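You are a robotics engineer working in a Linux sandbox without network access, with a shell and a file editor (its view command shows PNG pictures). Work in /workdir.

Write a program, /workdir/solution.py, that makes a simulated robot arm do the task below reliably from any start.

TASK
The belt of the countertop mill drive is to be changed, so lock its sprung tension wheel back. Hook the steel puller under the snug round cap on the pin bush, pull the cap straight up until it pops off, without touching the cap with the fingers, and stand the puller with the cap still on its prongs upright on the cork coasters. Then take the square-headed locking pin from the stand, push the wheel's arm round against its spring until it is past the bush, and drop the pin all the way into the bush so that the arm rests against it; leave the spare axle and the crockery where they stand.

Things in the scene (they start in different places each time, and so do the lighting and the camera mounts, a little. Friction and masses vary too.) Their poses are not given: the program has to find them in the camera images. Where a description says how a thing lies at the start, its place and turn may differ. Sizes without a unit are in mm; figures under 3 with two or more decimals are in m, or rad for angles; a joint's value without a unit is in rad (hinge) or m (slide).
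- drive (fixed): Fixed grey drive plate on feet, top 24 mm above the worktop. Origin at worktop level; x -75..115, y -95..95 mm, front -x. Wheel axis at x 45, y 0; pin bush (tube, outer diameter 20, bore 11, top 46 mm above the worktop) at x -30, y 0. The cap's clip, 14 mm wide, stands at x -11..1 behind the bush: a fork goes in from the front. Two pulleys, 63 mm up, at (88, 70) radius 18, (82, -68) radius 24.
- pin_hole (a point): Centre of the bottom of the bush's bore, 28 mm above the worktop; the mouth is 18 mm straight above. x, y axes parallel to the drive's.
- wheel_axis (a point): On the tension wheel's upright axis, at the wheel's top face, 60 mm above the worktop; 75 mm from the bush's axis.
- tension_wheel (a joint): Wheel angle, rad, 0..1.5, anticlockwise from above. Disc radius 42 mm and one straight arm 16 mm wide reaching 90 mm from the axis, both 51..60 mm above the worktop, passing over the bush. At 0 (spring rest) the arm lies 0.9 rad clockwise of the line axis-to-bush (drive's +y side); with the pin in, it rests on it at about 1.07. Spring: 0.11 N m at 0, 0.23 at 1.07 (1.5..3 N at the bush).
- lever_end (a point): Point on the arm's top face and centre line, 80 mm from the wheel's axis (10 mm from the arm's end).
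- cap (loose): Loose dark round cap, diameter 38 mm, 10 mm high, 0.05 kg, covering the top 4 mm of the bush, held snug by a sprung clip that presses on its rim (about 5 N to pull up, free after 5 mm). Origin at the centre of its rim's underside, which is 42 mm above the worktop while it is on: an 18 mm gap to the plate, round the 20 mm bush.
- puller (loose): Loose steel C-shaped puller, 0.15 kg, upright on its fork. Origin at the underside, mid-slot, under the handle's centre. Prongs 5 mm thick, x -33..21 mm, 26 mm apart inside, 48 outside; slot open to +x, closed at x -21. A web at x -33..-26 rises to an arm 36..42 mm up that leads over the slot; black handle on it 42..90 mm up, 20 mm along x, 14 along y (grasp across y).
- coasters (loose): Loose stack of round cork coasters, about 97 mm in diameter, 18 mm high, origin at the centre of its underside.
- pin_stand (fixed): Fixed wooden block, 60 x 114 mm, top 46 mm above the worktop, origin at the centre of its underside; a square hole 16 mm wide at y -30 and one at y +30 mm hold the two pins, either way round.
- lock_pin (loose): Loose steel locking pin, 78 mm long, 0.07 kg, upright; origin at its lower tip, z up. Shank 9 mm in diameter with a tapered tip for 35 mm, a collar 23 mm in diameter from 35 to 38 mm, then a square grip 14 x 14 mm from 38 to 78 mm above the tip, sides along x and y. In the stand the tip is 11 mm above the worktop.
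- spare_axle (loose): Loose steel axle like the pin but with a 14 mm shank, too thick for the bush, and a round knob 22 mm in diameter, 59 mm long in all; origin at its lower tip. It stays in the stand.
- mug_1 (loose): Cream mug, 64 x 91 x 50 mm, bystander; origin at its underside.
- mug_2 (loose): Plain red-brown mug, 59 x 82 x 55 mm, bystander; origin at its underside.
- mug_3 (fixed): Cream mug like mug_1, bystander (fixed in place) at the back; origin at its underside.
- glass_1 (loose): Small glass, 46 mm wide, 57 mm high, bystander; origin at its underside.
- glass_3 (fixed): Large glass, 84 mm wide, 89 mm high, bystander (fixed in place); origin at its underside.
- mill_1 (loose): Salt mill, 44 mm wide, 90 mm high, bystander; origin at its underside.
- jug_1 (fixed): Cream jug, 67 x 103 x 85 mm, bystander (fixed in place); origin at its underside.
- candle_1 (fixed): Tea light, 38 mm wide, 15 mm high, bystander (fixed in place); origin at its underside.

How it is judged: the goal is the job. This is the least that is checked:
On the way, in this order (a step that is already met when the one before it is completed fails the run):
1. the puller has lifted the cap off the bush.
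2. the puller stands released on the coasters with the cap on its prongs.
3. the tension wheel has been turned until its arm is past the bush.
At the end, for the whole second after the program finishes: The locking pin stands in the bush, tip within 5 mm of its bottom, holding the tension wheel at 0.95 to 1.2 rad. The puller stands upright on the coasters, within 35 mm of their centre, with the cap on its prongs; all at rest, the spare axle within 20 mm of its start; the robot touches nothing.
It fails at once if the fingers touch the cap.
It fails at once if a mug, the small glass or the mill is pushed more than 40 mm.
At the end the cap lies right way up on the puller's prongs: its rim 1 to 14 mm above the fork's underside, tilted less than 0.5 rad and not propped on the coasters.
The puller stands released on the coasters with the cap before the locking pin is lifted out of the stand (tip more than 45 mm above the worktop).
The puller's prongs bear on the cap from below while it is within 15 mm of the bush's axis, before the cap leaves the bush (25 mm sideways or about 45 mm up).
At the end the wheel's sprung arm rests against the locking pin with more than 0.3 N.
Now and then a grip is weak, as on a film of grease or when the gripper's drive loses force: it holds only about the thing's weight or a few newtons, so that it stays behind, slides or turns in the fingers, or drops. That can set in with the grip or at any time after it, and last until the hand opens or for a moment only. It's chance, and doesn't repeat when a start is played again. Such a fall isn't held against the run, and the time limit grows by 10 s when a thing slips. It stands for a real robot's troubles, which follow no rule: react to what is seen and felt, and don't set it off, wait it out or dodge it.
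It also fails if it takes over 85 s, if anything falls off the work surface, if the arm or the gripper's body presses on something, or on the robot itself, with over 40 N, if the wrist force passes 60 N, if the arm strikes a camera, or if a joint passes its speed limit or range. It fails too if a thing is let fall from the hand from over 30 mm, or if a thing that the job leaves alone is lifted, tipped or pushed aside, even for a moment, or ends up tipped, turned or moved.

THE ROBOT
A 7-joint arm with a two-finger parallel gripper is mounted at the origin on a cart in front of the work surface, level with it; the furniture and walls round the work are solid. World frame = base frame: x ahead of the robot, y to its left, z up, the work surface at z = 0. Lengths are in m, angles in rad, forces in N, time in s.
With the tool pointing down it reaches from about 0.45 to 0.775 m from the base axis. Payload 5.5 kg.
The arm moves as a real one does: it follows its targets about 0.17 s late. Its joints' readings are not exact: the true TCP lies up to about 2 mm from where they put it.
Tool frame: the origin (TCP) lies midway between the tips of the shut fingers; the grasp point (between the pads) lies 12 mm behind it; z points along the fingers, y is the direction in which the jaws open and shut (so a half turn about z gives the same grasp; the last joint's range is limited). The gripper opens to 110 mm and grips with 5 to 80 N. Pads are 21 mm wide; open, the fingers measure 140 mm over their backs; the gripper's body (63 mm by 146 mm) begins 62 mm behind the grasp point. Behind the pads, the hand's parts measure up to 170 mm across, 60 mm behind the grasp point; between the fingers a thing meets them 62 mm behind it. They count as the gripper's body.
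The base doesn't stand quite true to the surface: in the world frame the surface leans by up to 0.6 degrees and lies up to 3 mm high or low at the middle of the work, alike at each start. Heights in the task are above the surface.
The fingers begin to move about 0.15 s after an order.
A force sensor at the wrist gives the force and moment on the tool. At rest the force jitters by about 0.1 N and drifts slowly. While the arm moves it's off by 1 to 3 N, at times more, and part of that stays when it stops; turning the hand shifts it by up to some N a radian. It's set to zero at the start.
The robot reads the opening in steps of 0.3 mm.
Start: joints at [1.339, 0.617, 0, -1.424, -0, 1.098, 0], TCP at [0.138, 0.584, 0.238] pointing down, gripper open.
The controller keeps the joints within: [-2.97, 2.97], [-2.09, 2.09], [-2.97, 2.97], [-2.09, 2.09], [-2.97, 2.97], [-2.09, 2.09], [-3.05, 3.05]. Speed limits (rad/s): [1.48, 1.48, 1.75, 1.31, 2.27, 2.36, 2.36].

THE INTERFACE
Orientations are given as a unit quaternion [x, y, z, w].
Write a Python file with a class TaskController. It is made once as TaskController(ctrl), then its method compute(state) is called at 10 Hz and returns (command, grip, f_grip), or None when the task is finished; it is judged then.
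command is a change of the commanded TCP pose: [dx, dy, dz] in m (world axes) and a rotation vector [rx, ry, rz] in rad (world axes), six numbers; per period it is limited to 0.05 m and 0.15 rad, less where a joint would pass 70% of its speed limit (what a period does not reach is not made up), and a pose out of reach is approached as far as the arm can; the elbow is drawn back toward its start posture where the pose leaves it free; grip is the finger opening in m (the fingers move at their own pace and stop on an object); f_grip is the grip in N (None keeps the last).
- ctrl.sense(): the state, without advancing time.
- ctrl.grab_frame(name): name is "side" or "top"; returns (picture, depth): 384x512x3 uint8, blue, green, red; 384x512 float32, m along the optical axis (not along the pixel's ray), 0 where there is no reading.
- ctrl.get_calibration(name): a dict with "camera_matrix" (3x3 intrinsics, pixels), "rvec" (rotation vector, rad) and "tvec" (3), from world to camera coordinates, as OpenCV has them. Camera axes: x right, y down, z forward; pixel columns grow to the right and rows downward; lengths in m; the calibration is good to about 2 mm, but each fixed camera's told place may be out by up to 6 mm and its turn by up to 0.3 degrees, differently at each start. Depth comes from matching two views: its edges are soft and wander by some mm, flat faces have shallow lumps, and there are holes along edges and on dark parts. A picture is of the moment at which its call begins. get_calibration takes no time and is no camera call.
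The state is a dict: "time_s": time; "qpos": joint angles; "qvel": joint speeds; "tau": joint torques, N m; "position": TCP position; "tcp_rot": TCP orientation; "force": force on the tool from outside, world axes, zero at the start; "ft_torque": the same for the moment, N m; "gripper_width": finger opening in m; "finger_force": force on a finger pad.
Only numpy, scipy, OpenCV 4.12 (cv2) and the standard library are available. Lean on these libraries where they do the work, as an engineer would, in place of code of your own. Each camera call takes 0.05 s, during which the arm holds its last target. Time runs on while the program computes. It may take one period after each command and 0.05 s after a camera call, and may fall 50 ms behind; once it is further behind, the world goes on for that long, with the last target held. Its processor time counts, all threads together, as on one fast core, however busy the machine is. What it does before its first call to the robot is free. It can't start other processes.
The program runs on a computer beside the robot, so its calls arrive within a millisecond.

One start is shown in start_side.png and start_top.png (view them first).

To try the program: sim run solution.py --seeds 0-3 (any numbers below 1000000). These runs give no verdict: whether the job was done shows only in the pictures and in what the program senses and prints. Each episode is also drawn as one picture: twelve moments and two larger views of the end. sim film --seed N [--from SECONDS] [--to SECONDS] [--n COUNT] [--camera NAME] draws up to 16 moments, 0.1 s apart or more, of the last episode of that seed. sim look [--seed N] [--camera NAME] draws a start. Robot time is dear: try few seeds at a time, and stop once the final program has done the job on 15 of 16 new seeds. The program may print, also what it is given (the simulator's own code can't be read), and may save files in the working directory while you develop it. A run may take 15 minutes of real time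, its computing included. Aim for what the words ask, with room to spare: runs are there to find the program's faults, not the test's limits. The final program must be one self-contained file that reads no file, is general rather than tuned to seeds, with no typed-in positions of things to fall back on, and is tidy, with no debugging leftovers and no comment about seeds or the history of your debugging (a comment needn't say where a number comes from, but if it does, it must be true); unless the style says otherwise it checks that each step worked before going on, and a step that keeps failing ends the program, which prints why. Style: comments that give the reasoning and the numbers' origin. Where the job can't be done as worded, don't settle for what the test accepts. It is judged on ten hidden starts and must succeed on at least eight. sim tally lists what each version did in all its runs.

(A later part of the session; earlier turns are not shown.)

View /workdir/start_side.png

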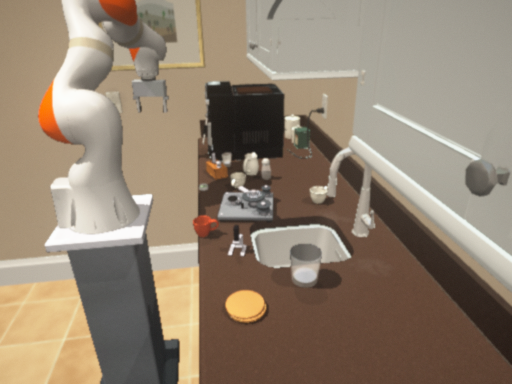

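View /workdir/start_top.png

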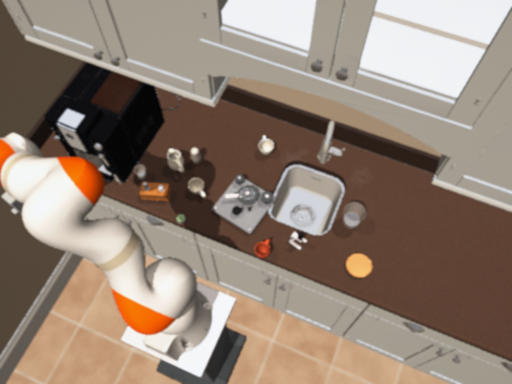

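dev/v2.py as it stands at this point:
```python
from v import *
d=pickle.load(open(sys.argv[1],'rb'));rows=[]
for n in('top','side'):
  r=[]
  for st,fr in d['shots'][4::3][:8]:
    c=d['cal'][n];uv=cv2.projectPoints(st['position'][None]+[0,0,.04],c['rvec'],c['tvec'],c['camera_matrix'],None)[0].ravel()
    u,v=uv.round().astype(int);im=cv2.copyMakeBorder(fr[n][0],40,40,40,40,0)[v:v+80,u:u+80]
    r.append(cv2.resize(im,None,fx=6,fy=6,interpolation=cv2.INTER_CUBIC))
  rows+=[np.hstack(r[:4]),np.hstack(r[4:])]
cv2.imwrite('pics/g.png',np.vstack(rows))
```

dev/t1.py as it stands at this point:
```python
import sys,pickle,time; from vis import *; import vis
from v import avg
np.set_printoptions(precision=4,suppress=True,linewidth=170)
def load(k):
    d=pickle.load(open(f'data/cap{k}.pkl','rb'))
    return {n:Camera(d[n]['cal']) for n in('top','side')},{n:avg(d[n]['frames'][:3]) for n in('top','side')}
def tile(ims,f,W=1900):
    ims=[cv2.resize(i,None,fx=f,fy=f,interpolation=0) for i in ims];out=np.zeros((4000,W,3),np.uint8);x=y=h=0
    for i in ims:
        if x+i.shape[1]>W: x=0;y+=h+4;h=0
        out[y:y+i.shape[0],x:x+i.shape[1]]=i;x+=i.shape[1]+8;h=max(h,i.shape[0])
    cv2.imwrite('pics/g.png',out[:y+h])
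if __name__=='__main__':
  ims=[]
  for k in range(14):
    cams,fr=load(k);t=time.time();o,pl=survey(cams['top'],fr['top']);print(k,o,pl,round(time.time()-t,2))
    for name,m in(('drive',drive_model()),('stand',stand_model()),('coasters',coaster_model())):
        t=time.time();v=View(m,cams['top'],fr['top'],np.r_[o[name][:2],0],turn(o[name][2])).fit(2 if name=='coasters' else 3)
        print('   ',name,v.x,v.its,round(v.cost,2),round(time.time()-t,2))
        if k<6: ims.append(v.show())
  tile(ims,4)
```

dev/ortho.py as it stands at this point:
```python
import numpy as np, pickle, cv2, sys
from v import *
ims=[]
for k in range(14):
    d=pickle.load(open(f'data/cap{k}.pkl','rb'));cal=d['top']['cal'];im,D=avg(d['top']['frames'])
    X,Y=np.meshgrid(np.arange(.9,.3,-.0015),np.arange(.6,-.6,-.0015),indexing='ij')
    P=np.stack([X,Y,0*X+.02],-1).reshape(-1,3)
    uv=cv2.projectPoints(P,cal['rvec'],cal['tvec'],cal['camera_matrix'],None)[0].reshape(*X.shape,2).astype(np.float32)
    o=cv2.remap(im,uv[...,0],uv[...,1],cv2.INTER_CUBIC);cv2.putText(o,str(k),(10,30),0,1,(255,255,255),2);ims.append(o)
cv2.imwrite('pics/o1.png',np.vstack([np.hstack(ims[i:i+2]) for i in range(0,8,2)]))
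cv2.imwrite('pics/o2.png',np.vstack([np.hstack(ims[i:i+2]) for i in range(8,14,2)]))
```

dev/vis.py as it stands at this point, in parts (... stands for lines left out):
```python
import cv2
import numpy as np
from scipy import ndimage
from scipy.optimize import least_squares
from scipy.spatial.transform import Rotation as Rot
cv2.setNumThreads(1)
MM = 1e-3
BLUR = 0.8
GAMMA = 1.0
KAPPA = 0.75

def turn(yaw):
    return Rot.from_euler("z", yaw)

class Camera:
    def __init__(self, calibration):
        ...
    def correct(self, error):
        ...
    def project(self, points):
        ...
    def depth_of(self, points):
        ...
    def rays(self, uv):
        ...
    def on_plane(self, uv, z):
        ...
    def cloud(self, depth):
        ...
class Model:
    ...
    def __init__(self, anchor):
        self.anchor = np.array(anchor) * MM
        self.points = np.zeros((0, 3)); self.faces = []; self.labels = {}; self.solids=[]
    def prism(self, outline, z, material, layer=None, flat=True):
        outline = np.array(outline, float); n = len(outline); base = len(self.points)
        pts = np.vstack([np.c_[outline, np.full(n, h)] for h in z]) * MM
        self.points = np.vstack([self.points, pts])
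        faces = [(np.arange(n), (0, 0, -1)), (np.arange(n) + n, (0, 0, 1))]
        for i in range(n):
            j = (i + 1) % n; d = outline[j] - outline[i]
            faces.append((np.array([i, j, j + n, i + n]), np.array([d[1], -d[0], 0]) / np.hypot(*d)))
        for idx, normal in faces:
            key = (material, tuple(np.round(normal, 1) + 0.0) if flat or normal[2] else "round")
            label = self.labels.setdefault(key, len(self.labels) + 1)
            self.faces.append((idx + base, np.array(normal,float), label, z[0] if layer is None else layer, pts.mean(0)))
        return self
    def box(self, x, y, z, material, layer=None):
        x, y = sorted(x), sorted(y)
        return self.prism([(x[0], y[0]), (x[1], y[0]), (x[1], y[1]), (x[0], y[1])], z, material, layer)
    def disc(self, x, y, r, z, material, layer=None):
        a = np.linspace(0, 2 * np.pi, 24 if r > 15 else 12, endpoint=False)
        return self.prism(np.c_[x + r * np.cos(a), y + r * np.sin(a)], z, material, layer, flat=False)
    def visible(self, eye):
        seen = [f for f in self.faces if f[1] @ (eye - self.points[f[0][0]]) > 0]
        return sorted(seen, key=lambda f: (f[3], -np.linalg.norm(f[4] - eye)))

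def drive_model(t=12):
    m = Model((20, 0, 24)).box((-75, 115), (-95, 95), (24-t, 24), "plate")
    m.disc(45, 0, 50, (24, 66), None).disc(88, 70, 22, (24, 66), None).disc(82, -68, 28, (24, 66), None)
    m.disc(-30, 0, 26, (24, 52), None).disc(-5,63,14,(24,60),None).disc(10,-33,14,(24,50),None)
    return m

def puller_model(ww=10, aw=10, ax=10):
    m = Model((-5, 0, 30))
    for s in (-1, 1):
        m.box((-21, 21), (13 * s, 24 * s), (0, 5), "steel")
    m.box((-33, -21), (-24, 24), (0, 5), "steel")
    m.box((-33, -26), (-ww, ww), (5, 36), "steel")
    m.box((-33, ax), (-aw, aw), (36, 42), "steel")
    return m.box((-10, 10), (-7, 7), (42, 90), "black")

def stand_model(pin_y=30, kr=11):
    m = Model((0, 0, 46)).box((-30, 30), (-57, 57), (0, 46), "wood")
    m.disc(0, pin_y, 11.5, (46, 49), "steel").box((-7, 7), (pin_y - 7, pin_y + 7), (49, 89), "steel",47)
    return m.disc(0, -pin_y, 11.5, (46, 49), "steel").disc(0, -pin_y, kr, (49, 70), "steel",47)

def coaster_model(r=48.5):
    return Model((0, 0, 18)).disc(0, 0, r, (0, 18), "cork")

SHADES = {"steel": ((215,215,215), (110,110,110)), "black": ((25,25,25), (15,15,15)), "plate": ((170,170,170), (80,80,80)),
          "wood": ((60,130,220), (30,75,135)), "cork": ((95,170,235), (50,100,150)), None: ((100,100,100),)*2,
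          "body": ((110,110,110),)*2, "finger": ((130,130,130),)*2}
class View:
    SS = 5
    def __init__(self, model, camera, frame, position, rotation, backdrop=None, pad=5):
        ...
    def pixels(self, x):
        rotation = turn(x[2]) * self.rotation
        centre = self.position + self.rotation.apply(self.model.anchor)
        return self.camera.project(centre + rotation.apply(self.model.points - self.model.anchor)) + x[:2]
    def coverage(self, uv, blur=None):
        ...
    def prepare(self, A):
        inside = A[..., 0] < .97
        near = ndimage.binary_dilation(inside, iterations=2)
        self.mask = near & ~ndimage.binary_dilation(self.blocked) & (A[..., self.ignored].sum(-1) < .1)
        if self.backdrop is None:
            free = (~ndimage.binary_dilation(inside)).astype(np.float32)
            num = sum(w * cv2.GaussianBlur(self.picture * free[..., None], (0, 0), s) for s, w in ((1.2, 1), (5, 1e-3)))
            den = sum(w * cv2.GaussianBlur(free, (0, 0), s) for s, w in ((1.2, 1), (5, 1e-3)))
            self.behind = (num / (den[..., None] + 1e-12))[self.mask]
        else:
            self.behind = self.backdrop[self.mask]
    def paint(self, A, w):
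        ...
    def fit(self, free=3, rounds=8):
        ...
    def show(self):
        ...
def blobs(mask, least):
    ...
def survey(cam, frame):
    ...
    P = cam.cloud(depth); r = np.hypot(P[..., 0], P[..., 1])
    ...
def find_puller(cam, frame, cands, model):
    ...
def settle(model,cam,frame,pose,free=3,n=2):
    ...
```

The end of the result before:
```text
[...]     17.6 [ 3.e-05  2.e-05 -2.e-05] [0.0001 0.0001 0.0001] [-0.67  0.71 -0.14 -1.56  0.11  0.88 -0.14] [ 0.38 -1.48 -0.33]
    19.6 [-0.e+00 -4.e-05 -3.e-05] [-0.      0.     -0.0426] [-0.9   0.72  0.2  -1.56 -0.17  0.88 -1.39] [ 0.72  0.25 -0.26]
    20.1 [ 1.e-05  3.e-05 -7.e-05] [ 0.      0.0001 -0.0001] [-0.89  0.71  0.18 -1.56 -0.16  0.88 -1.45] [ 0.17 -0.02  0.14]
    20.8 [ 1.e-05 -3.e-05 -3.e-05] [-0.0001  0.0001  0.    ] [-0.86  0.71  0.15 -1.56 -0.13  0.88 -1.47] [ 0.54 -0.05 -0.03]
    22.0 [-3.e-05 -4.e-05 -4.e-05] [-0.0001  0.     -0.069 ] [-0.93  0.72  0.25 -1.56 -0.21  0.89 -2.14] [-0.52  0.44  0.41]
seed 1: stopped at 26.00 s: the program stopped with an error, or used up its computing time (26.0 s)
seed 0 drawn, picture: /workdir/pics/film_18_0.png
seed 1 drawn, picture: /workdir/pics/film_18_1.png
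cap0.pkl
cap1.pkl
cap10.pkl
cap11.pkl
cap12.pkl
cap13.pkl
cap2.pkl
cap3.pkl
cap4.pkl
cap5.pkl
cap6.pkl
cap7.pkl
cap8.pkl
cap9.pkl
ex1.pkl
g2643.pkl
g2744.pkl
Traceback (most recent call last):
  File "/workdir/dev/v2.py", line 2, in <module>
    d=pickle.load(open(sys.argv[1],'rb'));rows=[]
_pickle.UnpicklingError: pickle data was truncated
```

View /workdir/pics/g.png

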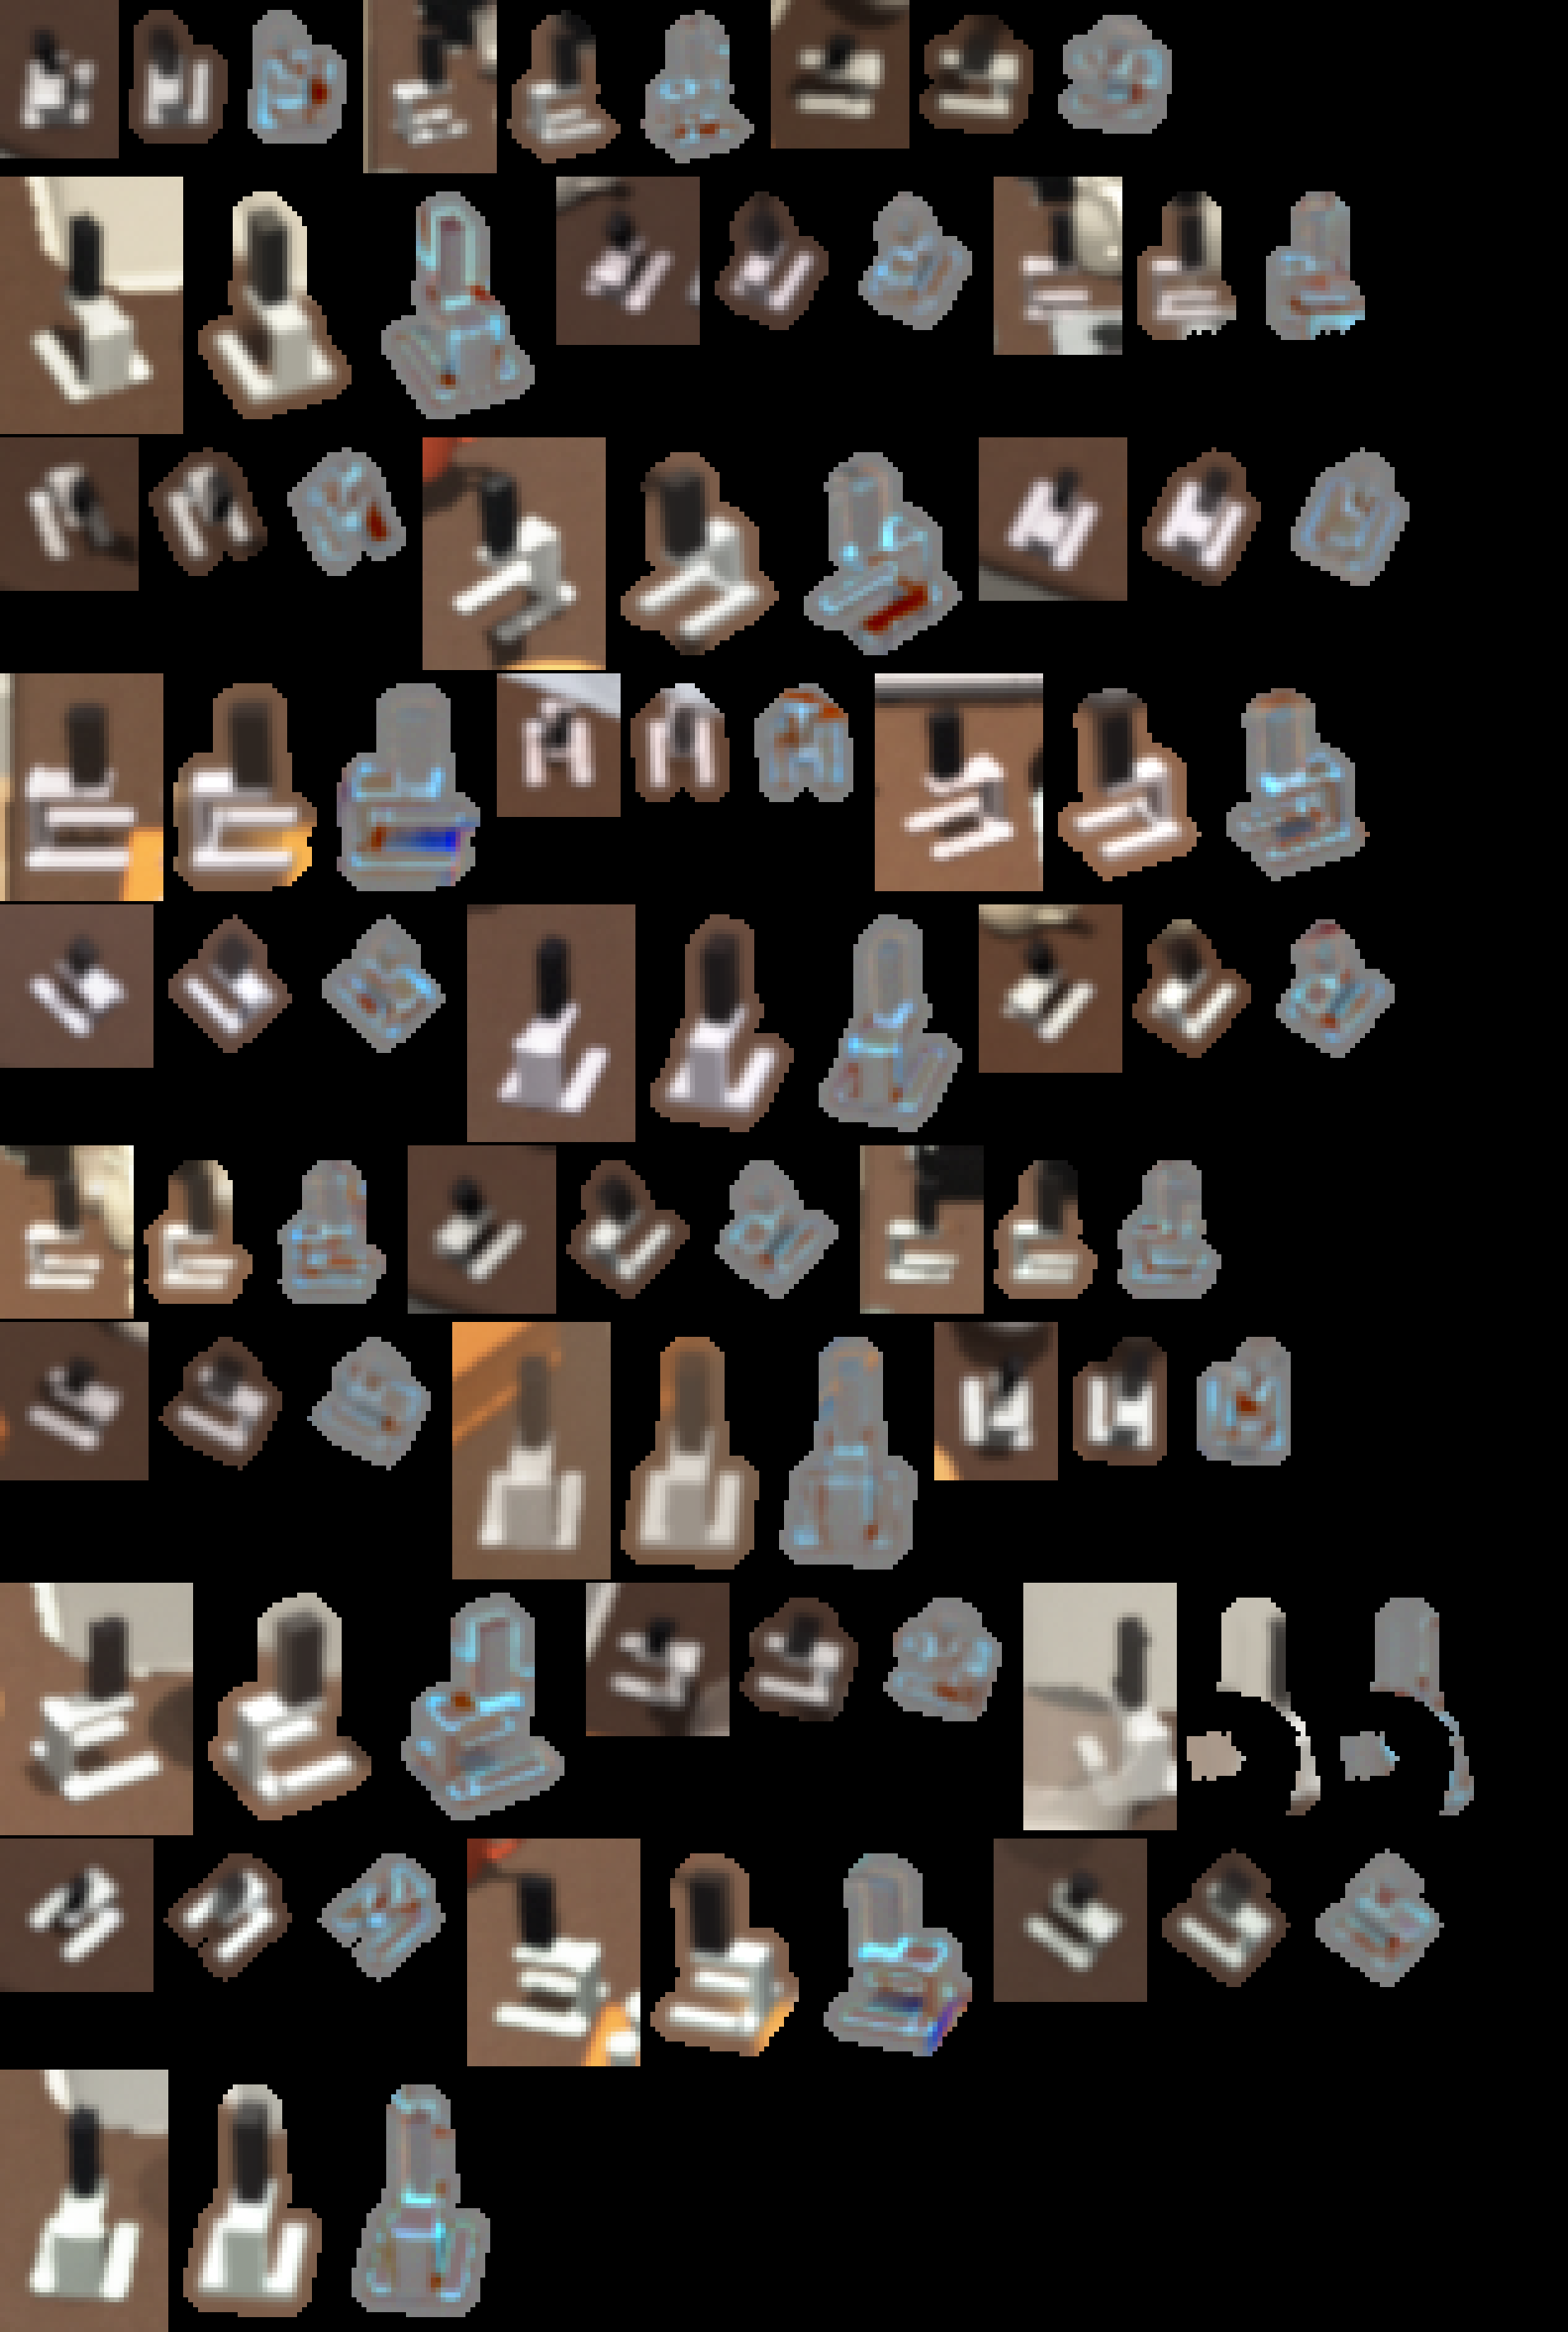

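```bash
cd /workdir; ls -la data/g*; python3 - <<'E'
import pickle
for f,k in (('g2744',0),('g2643',1)):
    u=pickle._Unpickler(open(f'data/{f}.pkl','rb'))
    try: u.load()
    except Exception as e: print(repr(e))
    shots=[o for o in u.memo.values() if isinstance(o,tuple) and len(o)==2 and isinstance(o[1],dict) and 'top' in o[1]]
    c=pickle.load(open(f'data/cap{k}.pkl','rb'));print(len(shots))
    pickle.dump(dict(shots=shots,cal={n:c[n]['cal'] for n in('top','side')}),open(f'data/h{k}.pkl','wb'))
E
rm data/g*.pkl; sed -i 's/\[4::3\]\[:8\]/[4::3][:8]/; s/  rows+=/  r+=[r[0]*0]*(8-len(r));rows+=/' dev/v2.py; python3 dev/v2.py data/h1.pkl
```

View /workdir/pics/g.png

```text
-rw-r--r-- 1 agent agent 67108864 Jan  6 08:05 data/g2643.pkl
-rw-r--r-- 1 agent agent 67108864 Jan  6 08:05 data/g2744.pkl
EOFError()
24
EOFError()
24
```

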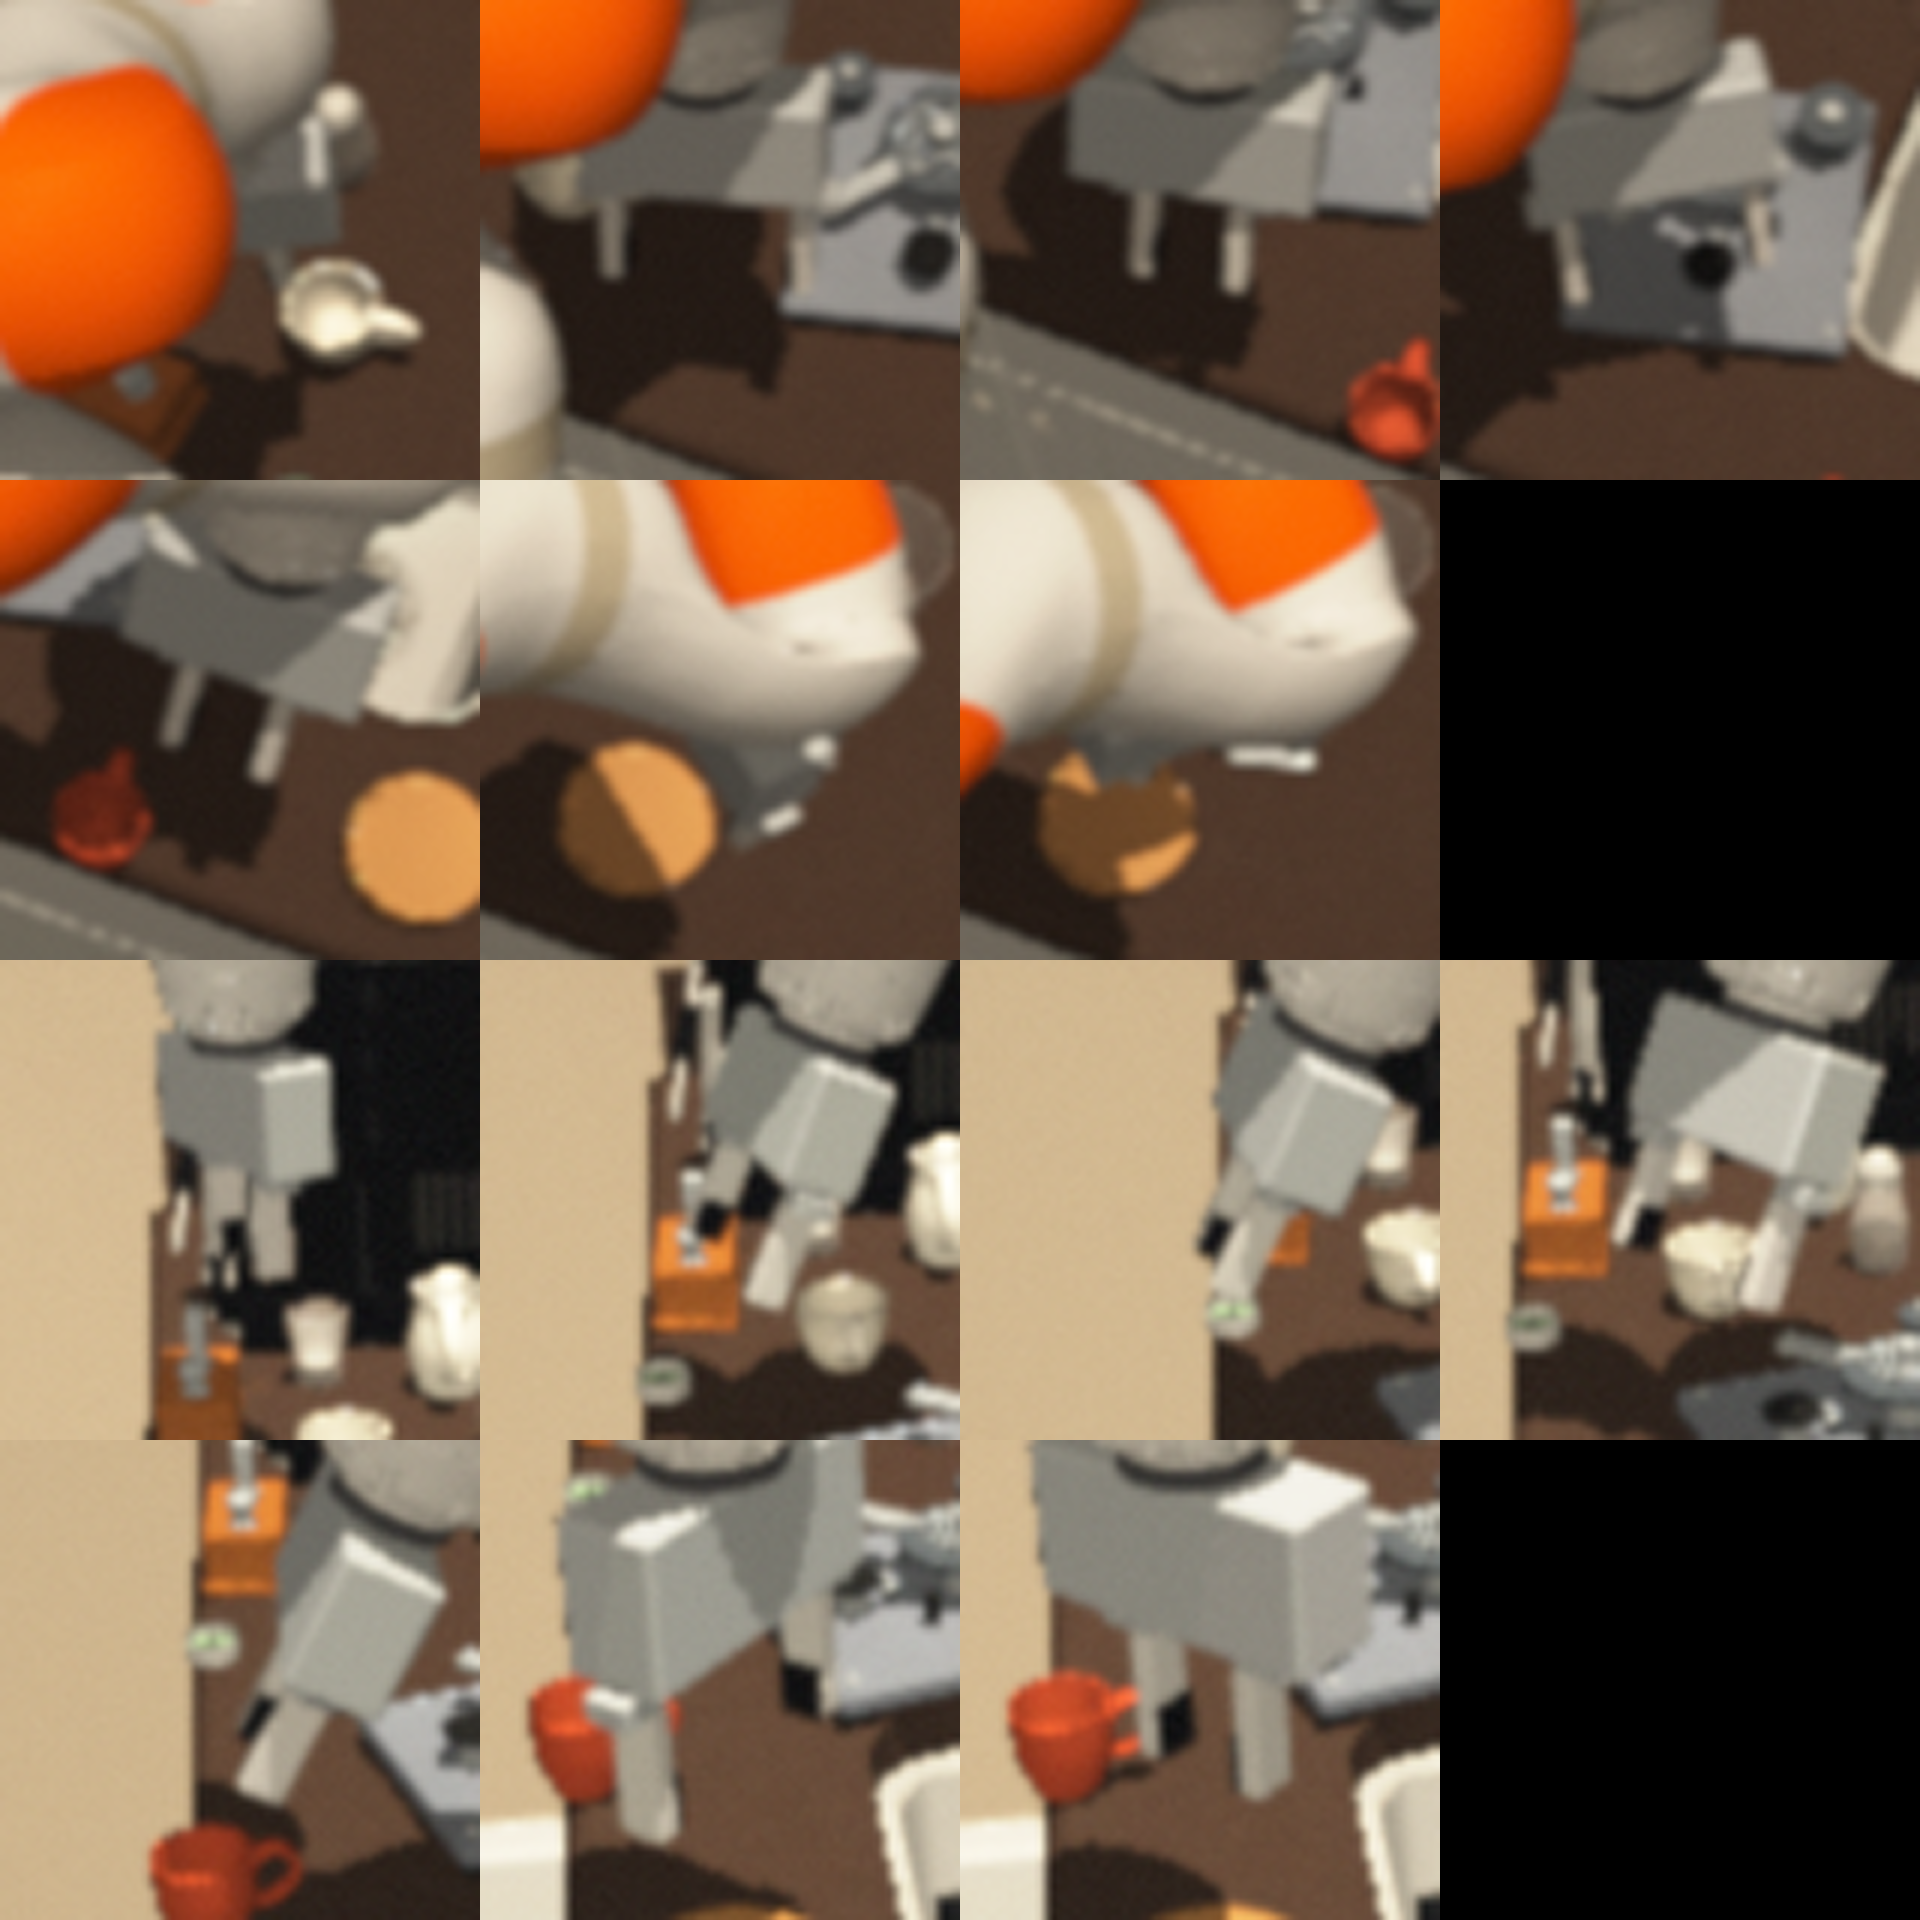

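```bash
cd /workdir; python3 - <<'E'
s=open('dev/vis.py').read()
s=s.replace("self.solids=[]","self.out=np.zeros((0,3))")
s=s.replace("def prism(self, outline, z, material, layer=None, flat=True):","def prism(self, outline, z, material, layer=None, flat=True, tag=0):")
s=s.replace("        faces = [(np.arange(n), (0, 0, -1))","""        o = pts - pts.mean(0); o[:,2]=np.sign(o[:,2]); o[:,:2] = np.sign(o[:,:2]) if flat else o[:,:2]/np.linalg.norm(o[:,:2],axis=1,keepdims=True)
        self.out=np.vstack([self.out,o])
        faces = [(np.arange(n), (0, 0, -1))""")
s=s.replace('else "round")\n','else "round", tag)\n')
s=s.replace("def box(self, x, y, z, material, layer=None):","def box(self, x, y, z, material, layer=None, tag=0):").replace("(x[0], y[1])], z, material, layer)","(x[0], y[1])], z, material, layer, tag=tag)")
s=s.replace("rotation.apply(self.model.points - self.model.anchor)","rotation.apply(self.model.points - self.model.anchor - self.model.out*SHRINK*self.camera.depth_of(centre)/self.camera.K[0,0])")
s=s.replace("BLUR = 0.8","BLUR = 0.8\nSHRINK=0.1")
s=s.replace('''    m = Model((0, 0, 46)).box((-30, 30), (-57, 57), (0, 46), "wood")''','''    m = Model((0, 0, 46)).box((-30, 30), (-57, 57), (fh, 46), "wood").box((-30-fl,30+fl),(-57-fl,57+fl),(0,fh),"wood",tag=1)''').replace("pin_y=30, kr=11","pin_y=30, kr=11, fl=3, fh=5, kz=49")
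s=s.replace('''m.disc(0, -pin_y, 11.5, (46, 49), "steel").disc(0, -pin_y, kr, (49, 70)''','''m.disc(0, -pin_y, 11.5, (46, 49), "steel").disc(0, -pin_y, kr, (kz, 70)''')
s+='''
def hand_model(w, bx=25, by=73, bz=74, bt=146, fx=10, f0=3, f1=14, pz=25, px=10.5, tz=0):
    h = w / 2 / MM
    m = Model((0, 0, 50))
    for s in (-1, 1):
        m.box((-px, px), (s * h, s * (h + f0)), (0, pz), "black", 0, tag=s)
        m.box((-fx, fx), (s * (h + f0), s * (h + f1)), (tz, pz), "finger", 0, tag=s)
        m.box((-fx, fx), (s * (h + f0), s * (h + f1)), (pz, bz), "finger", tag=2*s)
        m.box((-15, 15), (s * (h + f0), s * (h + 30)), (bz-8, bz), None)
    ys=np.linspace(-by,by,4)
    for i in range(3):
        m.box((-bx, bx), ys[i:i+2], (bz, 110), "body", tag=i).box((-bx, bx), ys[i:i+2], (110,bt), "body", tag=i+3)
    return m.disc(0,0,62,(bt,bt+40),None)
'''
open('dev/vis.py','w').write(s)
E
cat > dev/t3.py <<'E'
from t1 import *
def hand(st): return Rot.from_quat(st['tcp_rot'])*Rot.from_euler('y',np.pi)
def frames():
  out=[]
  for f in ('h0','h1','ex1'):
    d=pickle.load(open(f'data/{f}.pkl','rb'));cams={n:Camera(d['cal'][n]) for n in('top','side')};S=d['shots']
    for i,(st,fr) in enumerate(S):
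        if f=='ex1' and i>6 or 'side' not in fr or not hasattr(fr['side'][1],'shape'): continue
        out.append((f,i,cams,st,fr,S[0][1]['side'][0] if i>1 or (f=='ex1' and i) else S[5][1]['side'][0]))
  return out
if __name__=='__main__':
  ims=[]
  for f,i,cams,st,fr,bg in frames():
    if f=='ex1': continue
    t=time.time();v=View(hand_model(st['gripper_width']),cams['side'],fr['side'],st['position'],hand(st),bg).fit(2,15)
    print(f,i,st['position'],round(np.linalg.norm(st['qvel']),2),v.x[:2],v.its,round(v.cost,2),round(time.time()-t,2))
    if i%3==1 and f=='h1': ims.append(v.show())
  tile(ims,4)
E
python3 dev/t3.py
```

View /workdir/pics/g.png

```text
h0 0 [0.1378 0.584  0.2375] 0.01 [-0.3197 -0.8878] 3 0.25 0.02
h0 1 [0.1378 0.584  0.2375] 0.01 [-0.3124 -0.8995] 3 0.25 0.01
h0 2 [0.415  0.2289 0.1717] 0.19 [-0.5541 -0.0307] 1 0.27 0.01
h0 3 [0.42 0.22 0.17] 0.07 [-0.5431 -0.0849] 1 0.28 0.01
h0 4 [0.42   0.2199 0.17  ] 0.05 [-0.4337 -0.0201] 2 0.33 0.01
h0 5 [0.4018 0.0554 0.141 ] 0.17 [-0.556 -0.143] 1 0.31 0.01
h0 6 [0.4  0.05 0.14] 0.08 [-0.5531 -0.0927] 3 0.32 0.02
h0 7 [0.4  0.05 0.14] 0.07 [-0.4232 -0.1506] 1 0.3 0.01
h0 8 [ 0.3552 -0.0426  0.14  ] 0.17 [-0.3728 -0.2934] 1 0.35 0.01
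h0 9 [ 0.3501 -0.05    0.14  ] 0.04 [-0.2948 -0.3323] 1 0.33 0.01
h0 10 [ 0.35 -0.05  0.14] 0.04 [-0.4163 -0.3195] 1 0.32 0.01
h0 11 [ 0.4415 -0.0502  0.1399] 0.26 [-0.5329  0.0787] 3 0.28 0.02
h0 12 [ 0.45 -0.05  0.14] 0.02 [-0.4901  0.1035] 2 0.28 0.01
h0 13 [ 0.45 -0.05  0.14] 0.02 [-0.5025  0.1712] 2 0.27 0.02
h0 14 [ 0.3868 -0.2391  0.14  ] 0.24 [-0.1771  0.0802] 1 0.32 0.01
h0 15 [ 0.38 -0.25  0.14] 0.07 [-0.3308  0.1754] 4 0.35 0.02
h0 16 [ 0.38 -0.25  0.14] 0.06 [-0.1253 -0.0139] 1 0.34 0.01
h0 17 [ 0.4191 -0.3936  0.1399] 0.24 [-0.1896 -0.1086] 2 0.27 0.02
h0 18 [ 0.42 -0.4   0.14] 0.1 [-0.2486 -0.1764] 2 0.26 0.02
h0 19 [ 0.42 -0.4   0.14] 0.08 [-0.2867 -0.3346] 2 0.31 0.02
h0 20 [ 0.42 -0.4   0.14] 0.34 [-0.3036 -0.3748] 2 0.25 0.02
h0 21 [ 0.42   -0.4     0.1399] 0.1 [-0.3417 -0.3977] 2 0.25 0.02
h0 22 [ 0.42 -0.4   0.14] 0.09 [-0.3082 -0.2605] 2 0.25 0.02
h0 23 [ 0.42 -0.4   0.14] 0.53 [-0.3366 -0.5058] 2 0.24 0.02
h1 0 [0.1378 0.584  0.2375] 0.01 [1.1096 0.3209] 3 0.36 0.01
h1 1 [0.1378 0.584  0.2375] 0.0 [1.1088 0.3458] 3 0.35 0.01
h1 2 [0.415  0.2289 0.1718] 0.19 [0.8043 0.7341] 2 0.31 0.01
h1 3 [0.42   0.2201 0.17  ] 0.09 [0.8596 0.7236] 2 0.31 0.01
h1 4 [0.42 0.22 0.17] 0.04 [0.8586 0.766 ] 2 0.35 0.01
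h1 5 [0.4018 0.0554 0.141 ] 0.17 [0.9091 0.6883] 3 0.39 0.02
h1 6 [0.4  0.05 0.14] 0.08 [0.9122 0.6673] 2 0.4 0.01
h1 7 [0.4  0.05 0.14] 0.07 [1.0084 0.5535] 3 0.41 0.02
h1 8 [ 0.3553 -0.0425  0.14  ] 0.18 [1.2784 0.484 ] 4 0.42 0.02
h1 9 [ 0.3501 -0.05    0.14  ] 0.05 [1.2719 0.3365] 4 0.42 0.02
h1 10 [ 0.35 -0.05  0.14] 0.03 [1.1571 0.474 ] 4 0.44 0.02
h1 11 [ 0.4415 -0.0502  0.14  ] 0.26 [1.1475 0.6909] 4 0.45 0.02
h1 12 [ 0.45 -0.05  0.14] 0.02 [1.1116 0.6834] 3 0.45 0.02
h1 13 [ 0.45 -0.05  0.14] 0.02 [1.1866 0.6804] 4 0.44 0.02
h1 14 [ 0.3868 -0.2391  0.14  ] 0.24 [1.2295 0.8947] 5 0.43 0.03
h1 15 [ 0.3801 -0.2499  0.14  ] 0.07 [1.2375 1.0662] 5 0.49 0.03
h1 16 [ 0.38 -0.25  0.14] 0.06 [1.32   0.8864] 6 0.46 0.03
h1 17 [ 0.4191 -0.3935  0.1399] 0.24 [1.3042 0.3816] 3 0.34 0.02
h1 18 [ 0.42 -0.4   0.14] 0.1 [1.2618 0.4792] 3 0.35 0.02
h1 19 [ 0.42 -0.4   0.14] 0.08 [1.1991 0.5007] 3 0.36 0.03
h1 20 [ 0.42 -0.4   0.14] 0.35 [1.3338 0.6053] 3 0.25 0.03
h1 21 [ 0.42 -0.4   0.14] 0.1 [1.3067 0.6539] 4 0.25 0.03
h1 22 [ 0.42 -0.4   0.14] 0.09 [1.3466 0.8966] 4 0.24 0.03
h1 23 [ 0.42 -0.4   0.14] 0.54 [1.2902 0.3732] 2 0.22 0.02
```

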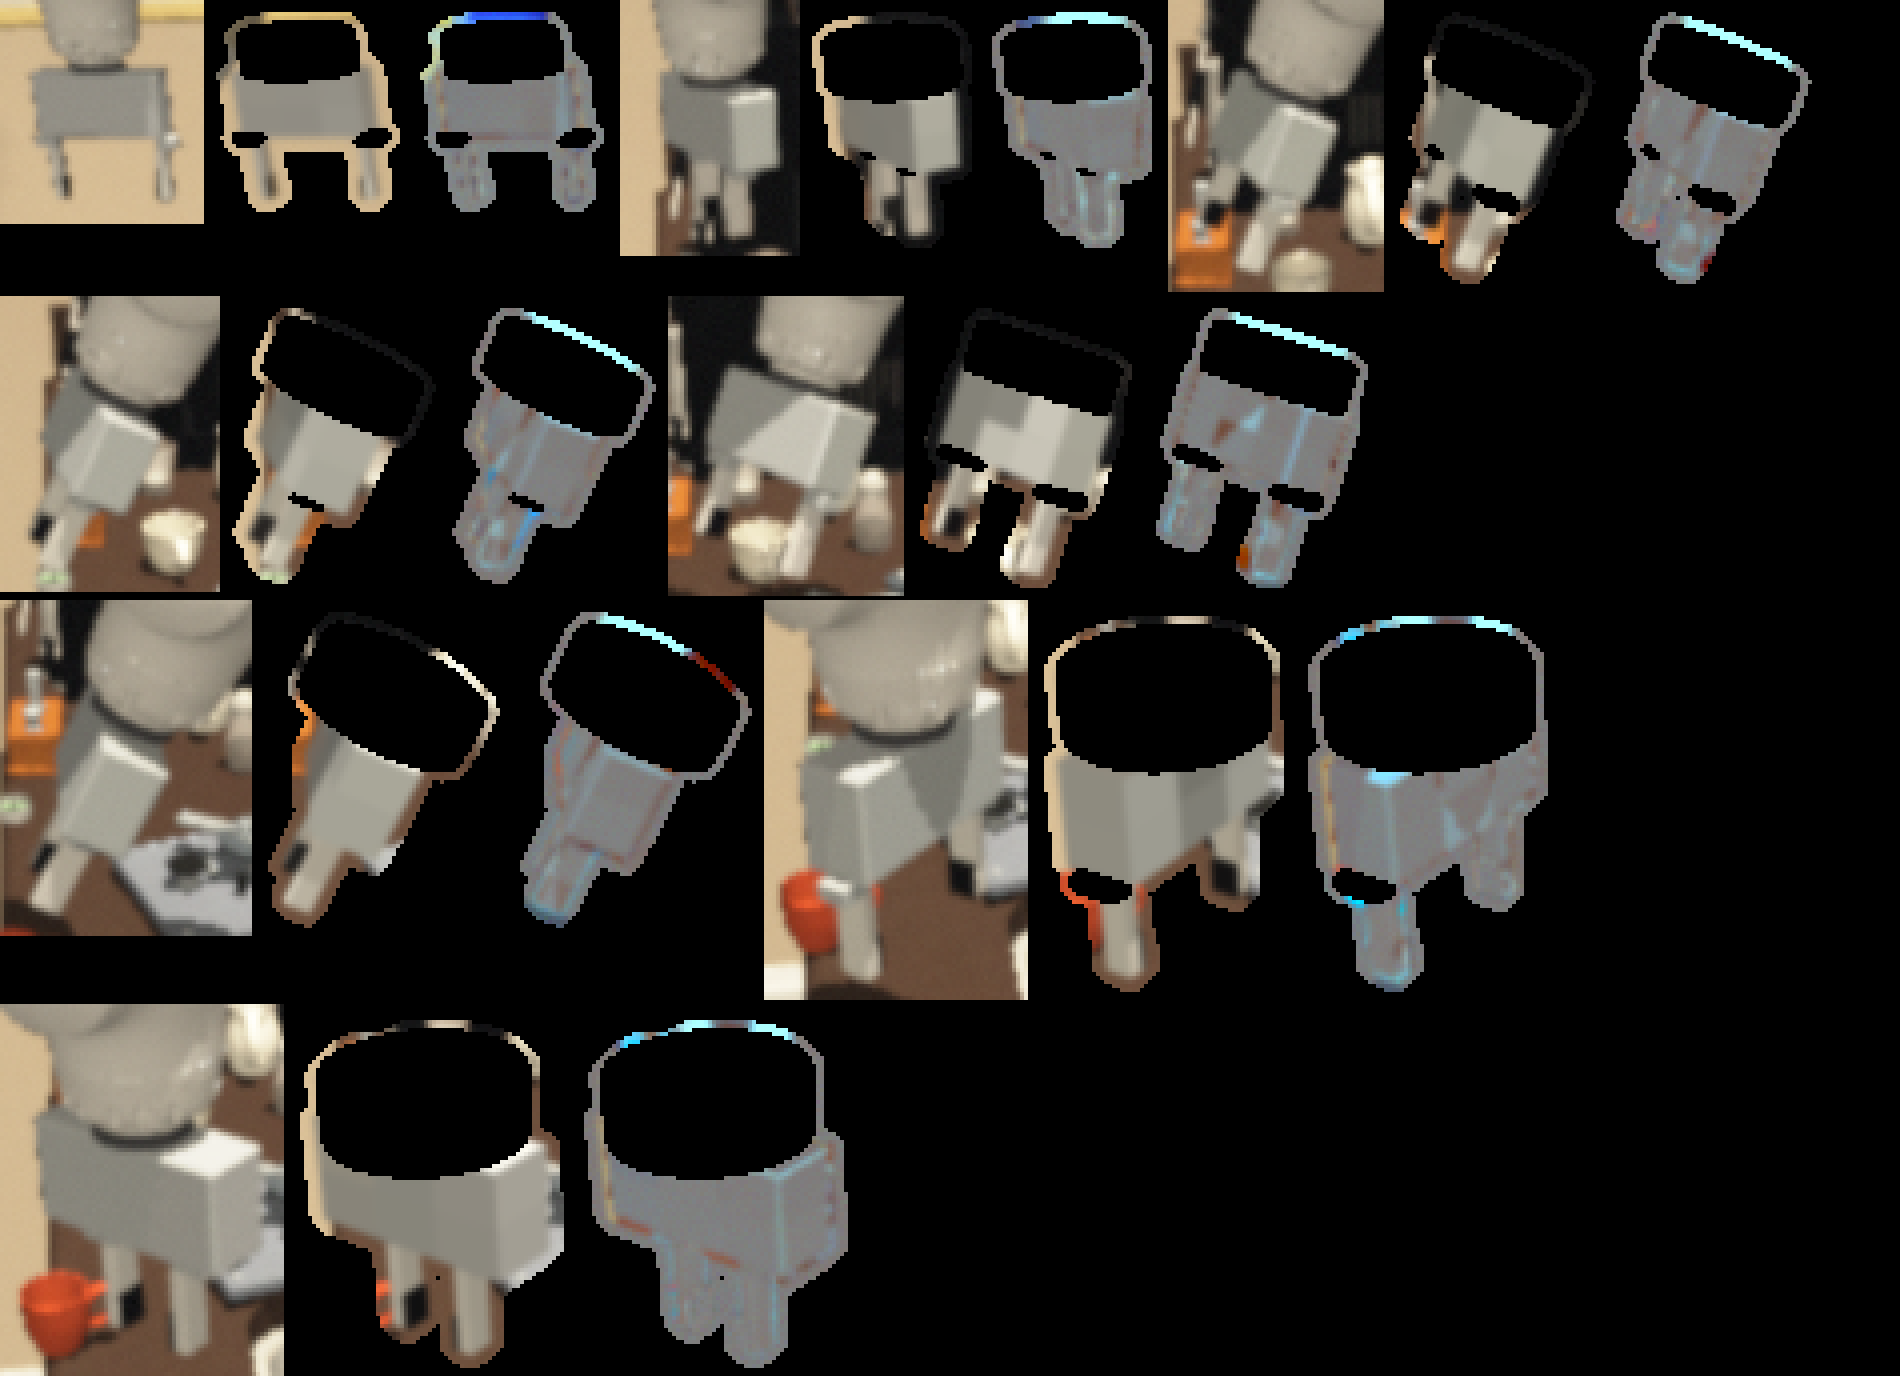

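```bash
cd /workdir; python3 - <<'E'
s=open('dev/vis.py').read()
s=s.replace("near = ndimage.binary_dilation(inside, iterations=2)","near = ndimage.binary_dilation(1 - A[..., 0] - A[..., self.ignored].sum(-1) > .03, iterations=2)")
s=s.replace("m.disc(0,0,62,(bt,bt+40),None)","m.disc(0,0,42,(bt,bt+12),None).disc(0,0,52,(bt+12,bt+50),None)")
open('dev/vis.py','w').write(s)
E
cat > dev/t4.py <<'E'
from t3 import *
import os
from multiprocessing import Pool
F=[x for x in frames() if x[0]=='ex1' or x[1]%3==1 or x[1] in(21,23,18)]
X=[View(hand_model(st['gripper_width']),c['side'],fr['side'],st['position'],hand(st),bg).fit(2,15).x for f,i,c,st,fr,bg in F]
def cost(P):
    P=dict(P);vis.GAMMA=P.pop('g');vis.BLUR=P.pop('b');e=0
    for (f,i,c,st,fr,bg),x in zip(F,X):
        v=View(hand_model(st['gripper_width'],**P),c['side'],fr['side'],st['position'],hand(st),bg,pad=8);v.x=x.copy();v.fit(2,4)
        s=v.show().astype(float);w=s.shape[1]//3;e+=np.log1p((((s[:,:w]-s[:,w:2*w])[v.mask]@v.W)**2).sum(1)/100).sum()-.08*v.mask.sum()
    return e/len(F)
P=dict(g=1.6,b=.8,bx=25,by=73,bz=74,bt=146,fx=10,f0=3,f1=14,pz=25,px=10.5,tz=0)
S=dict(g=.3,b=.07,bx=.7,by=.7,bz=1,bt=1.5,fx=.6,f0=.8,f1=.7,pz=1.5,px=.7)
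with Pool(4) as pool:
  for it in range(4):
    for k,h in S.items():
        c=[P[k]+j*h for j in(-1.5,-.5,.5,1.5)];e=pool.map(cost,[{**P,k:x} for x in c]);a=np.polyfit(c,e,2)
        P[k]=round(float(np.clip(-a[1]/2/a[0],c[0],c[-1]) if a[0]>0 else c[np.argmin(e)]),2)
    print(P,cost(P))
E
OPENBLAS_NUM_THREADS=1 python3 dev/t4.py
```

```text
{'g': 1.15, 'b': 0.89, 'bx': 23.95, 'by': 71.95, 'bz': 75.42, 'bt': 145.1, 'fx': 10.9, 'f0': 3.31, 'f1': 14.2, 'pz': 26.57, 'px': 10.58, 'tz': 0} 101.89861773511849
{'g': 0.8, 'b': 0.84, 'bx': 24.1, 'by': 72.23, 'bz': 75.23, 'bt': 145.34, 'fx': 11.17, 'f0': 3.05, 'f1': 14.44, 'pz': 26.35, 'px': 9.95, 'tz': 0} 84.9038830300823
{'g': 0.65, 'b': 0.84, 'bx': 24.04, 'by': 72.38, 'bz': 74.97, 'bt': 145.37, 'fx': 11.21, 'f0': 3.08, 'f1': 14.6, 'pz': 26.14, 'px': 10.27, 'tz': 0} 81.43068455726822
{'g': 0.65, 'b': 0.82, 'bx': 23.98, 'by': 72.41, 'bz': 74.95, 'bt': 145.36, 'fx': 11.16, 'f0': 2.95, 'f1': 14.67, 'pz': 26.05, 'px': 10.18, 'tz': 0} 79.71905260424163
```

```bash
cd /workdir; sed -i "s/^P=dict.*/P=dict(g=1,b=.82,bx=24,by=72.4,bz=75,bt=145.4,fx=11.1,f0=3,f1=14.7,pz=26,px=10.3,tz=0)/; s/S=dict(g=.3,/S=dict(/; s/range(4)/range(2)/" dev/t4.py; OPENBLAS_NUM_THREADS=1 python3 dev/t4.py
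python3 - <<'E'
s=open('dev/vis.py').read()
s=s.replace("def puller_model(ww=10, aw=10, ax=10):","def puller_model(ww=10, aw=10, ax=10,hx=10,hy=7,ht=90,po=24,pi=13):").replace("(13 * s, 24 * s), (0, 5), \"steel\")","(pi * s, po * s), (0, 5), \"steel\",tag=s)").replace("(-24, 24)","(-po, po)").replace('(36, 42), "steel")','(36, 42), "steel",tag=2)').replace("m.box((-10, 10), (-7, 7), (42, 90)","m.box((-hx, hx), (-hy, hy), (42, ht)")
s=s.replace("def drive_model(t=12):","def drive_model(t=12,e=0):").replace("(-75, 115), (-95, 95)","(-75-e, 115+e), (-95-e, 95+e)")
s=s.replace("fl=3, fh=5, kz=49","fl=3, fh=5, kz=49,e=0").replace("box((-30, 30), (-57, 57), (fh","box((-30-e, 30+e), (-57-e, 57+e), (fh")
s=s.replace("def coaster_model(r=48.5)","def coaster_model(r=48.5,h=18)").replace("r, (0, 18)","r, (0, h)")
open('dev/vis.py','w').write(s)
E
cat > dev/t5.py <<'E'
from t1 import *
from multiprocessing import Pool
vis.BLUR=.82
D=[]
for k in range(14):
    cams,fr=load(k);o,pl=survey(cams['top'],fr['top']);o['puller']=find_puller(cams['top'],fr['top'],o['cands'],puller_model())[0][1]
    a=[settle(stand_model(),cams['top'],fr['top'],o['stand']+[0,0,f]) for f in(0,np.pi)];print(k,[round(v.cost,3) for p,v in a]);o['stand']=min(a,key=lambda a:a[1].cost)[0]
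    for name,m in(('drive',drive_model),('stand',stand_model),('coasters',coaster_model),('puller',puller_model)):
        p=o[name]
        for n in('top','side'):
            p,v=settle(m(),cams[n],fr[n],p,2+(name!='coasters'),3);D.append((name,cams[n],fr[n],p))
def cost(a):
    name,m,P=a;e=0
    for nm,c,fr,p in D:
        if nm==name: v=settle(m(**P),c,fr,p,2+(name!='coasters'),1)[1];e+=(v.cost-.1)*v.mask.sum()
    return e/28
with Pool(4) as pool:
 for name,m,P in(('drive',drive_model,dict(t=12,e=0)),('stand',stand_model,dict(e=0,kr=11,fl=3,fh=5,kz=52)),('coasters',coaster_model,dict(r=48.5,h=18)),('puller',puller_model,dict(ww=10,aw=10,ax=10,hx=10,hy=7,ht=90,po=24,pi=13))):
  for it in range(3):
    for k in P:
        c=[P[k]+j*(1 if k not in('kz','t') else 2) for j in(-1.5,-.5,.5,1.5)];e=pool.map(cost,[(name,m,{**P,k:x}) for x in c]);a=np.polyfit(c,e,2)
        P[k]=round(float(np.clip(-a[1]/2/a[0],c[0],c[-1]) if a[0]>0 else c[np.argmin(e)]),2)
    print(P,cost((name,m,P)))
E
OPENBLAS_NUM_THREADS=1 python3 dev/t5.py | sed s/np.float64//g
```

```text
{'g': 1, 'b': 0.84, 'bx': 23.75, 'by': 72.46, 'bz': 74.87, 'bt': 144.95, 'fx': 10.7, 'f0': 2.9, 'f1': 14.64, 'pz': 26.24, 'px': 10.57, 'tz': 0} 85.31411732278299
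{'g': 1, 'b': 0.85, 'bx': 23.68, 'by': 72.48, 'bz': 74.88, 'bt': 145.13, 'fx': 10.71, 'f0': 2.86, 'f1': 14.62, 'pz': 26.26, 'px': 10.53, 'tz': 0} 85.5122185615447
0 [(0.265), (0.135)]
1 [(0.322), (0.172)]
2 [(0.272), (0.131)]
3 [(0.335), (0.188)]
4 [(0.359), (0.202)]
5 [(0.199), (0.348)]
6 [(0.17), (0.335)]
7 [(0.211), (0.381)]
8 [(0.393), (0.552)]
9 [(0.217), (0.106)]
10 [(0.177), (0.362)]
11 [(0.217), (0.357)]
12 [(0.141), (0.306)]
13 [(0.107), (0.259)]
{'t': 11.26, 'e': 0.35} 112.18701917691742
{'t': 11.32, 'e': 0.35} 112.59669459700959
{'t': 11.29, 'e': 0.34} 112.72433117621787
{'e': -1.03, 'kr': 10.77, 'fl': 1.5, 'fh': 6.5, 'kz': 49.0} 192.4903219567438
{'e': -1.02, 'kr': 10.56, 'fl': 0.85, 'fh': 8.0, 'kz': 47.03} 185.50716184441006
{'e': -1.1, 'kr': 10.48, 'fl': 0.98, 'fh': 9.5, 'kz': 46.59} 184.35745653683674
{'r': 48.23, 'h': 16.5} 164.6483427644167
{'r': 48.28, 'h': 15.0} 159.80166172992378
{'r': 48.32, 'h': 13.5} 157.77120941318748
{'ww': 11.5, 'aw': 10.69, 'ax': 11.5, 'hx': 8.5, 'hy': 5.67, 'ht': 88.5, 'po': 25.13, 'pi': 11.5} 131.5044716926887
{'ww': 12.41, 'aw': 10.88, 'ax': 10.76, 'hx': 8.53, 'hy': 6.14, 'ht': 88.42, 'po': 25.27, 'pi': 11.97} 129.51035725641228
{'ww': 12.54, 'aw': 10.88, 'ax': 11.16, 'hx': 8.4, 'hy': 6.31, 'ht': 87.86, 'po': 25.24, 'pi': 12.15} 128.6771792717597
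```

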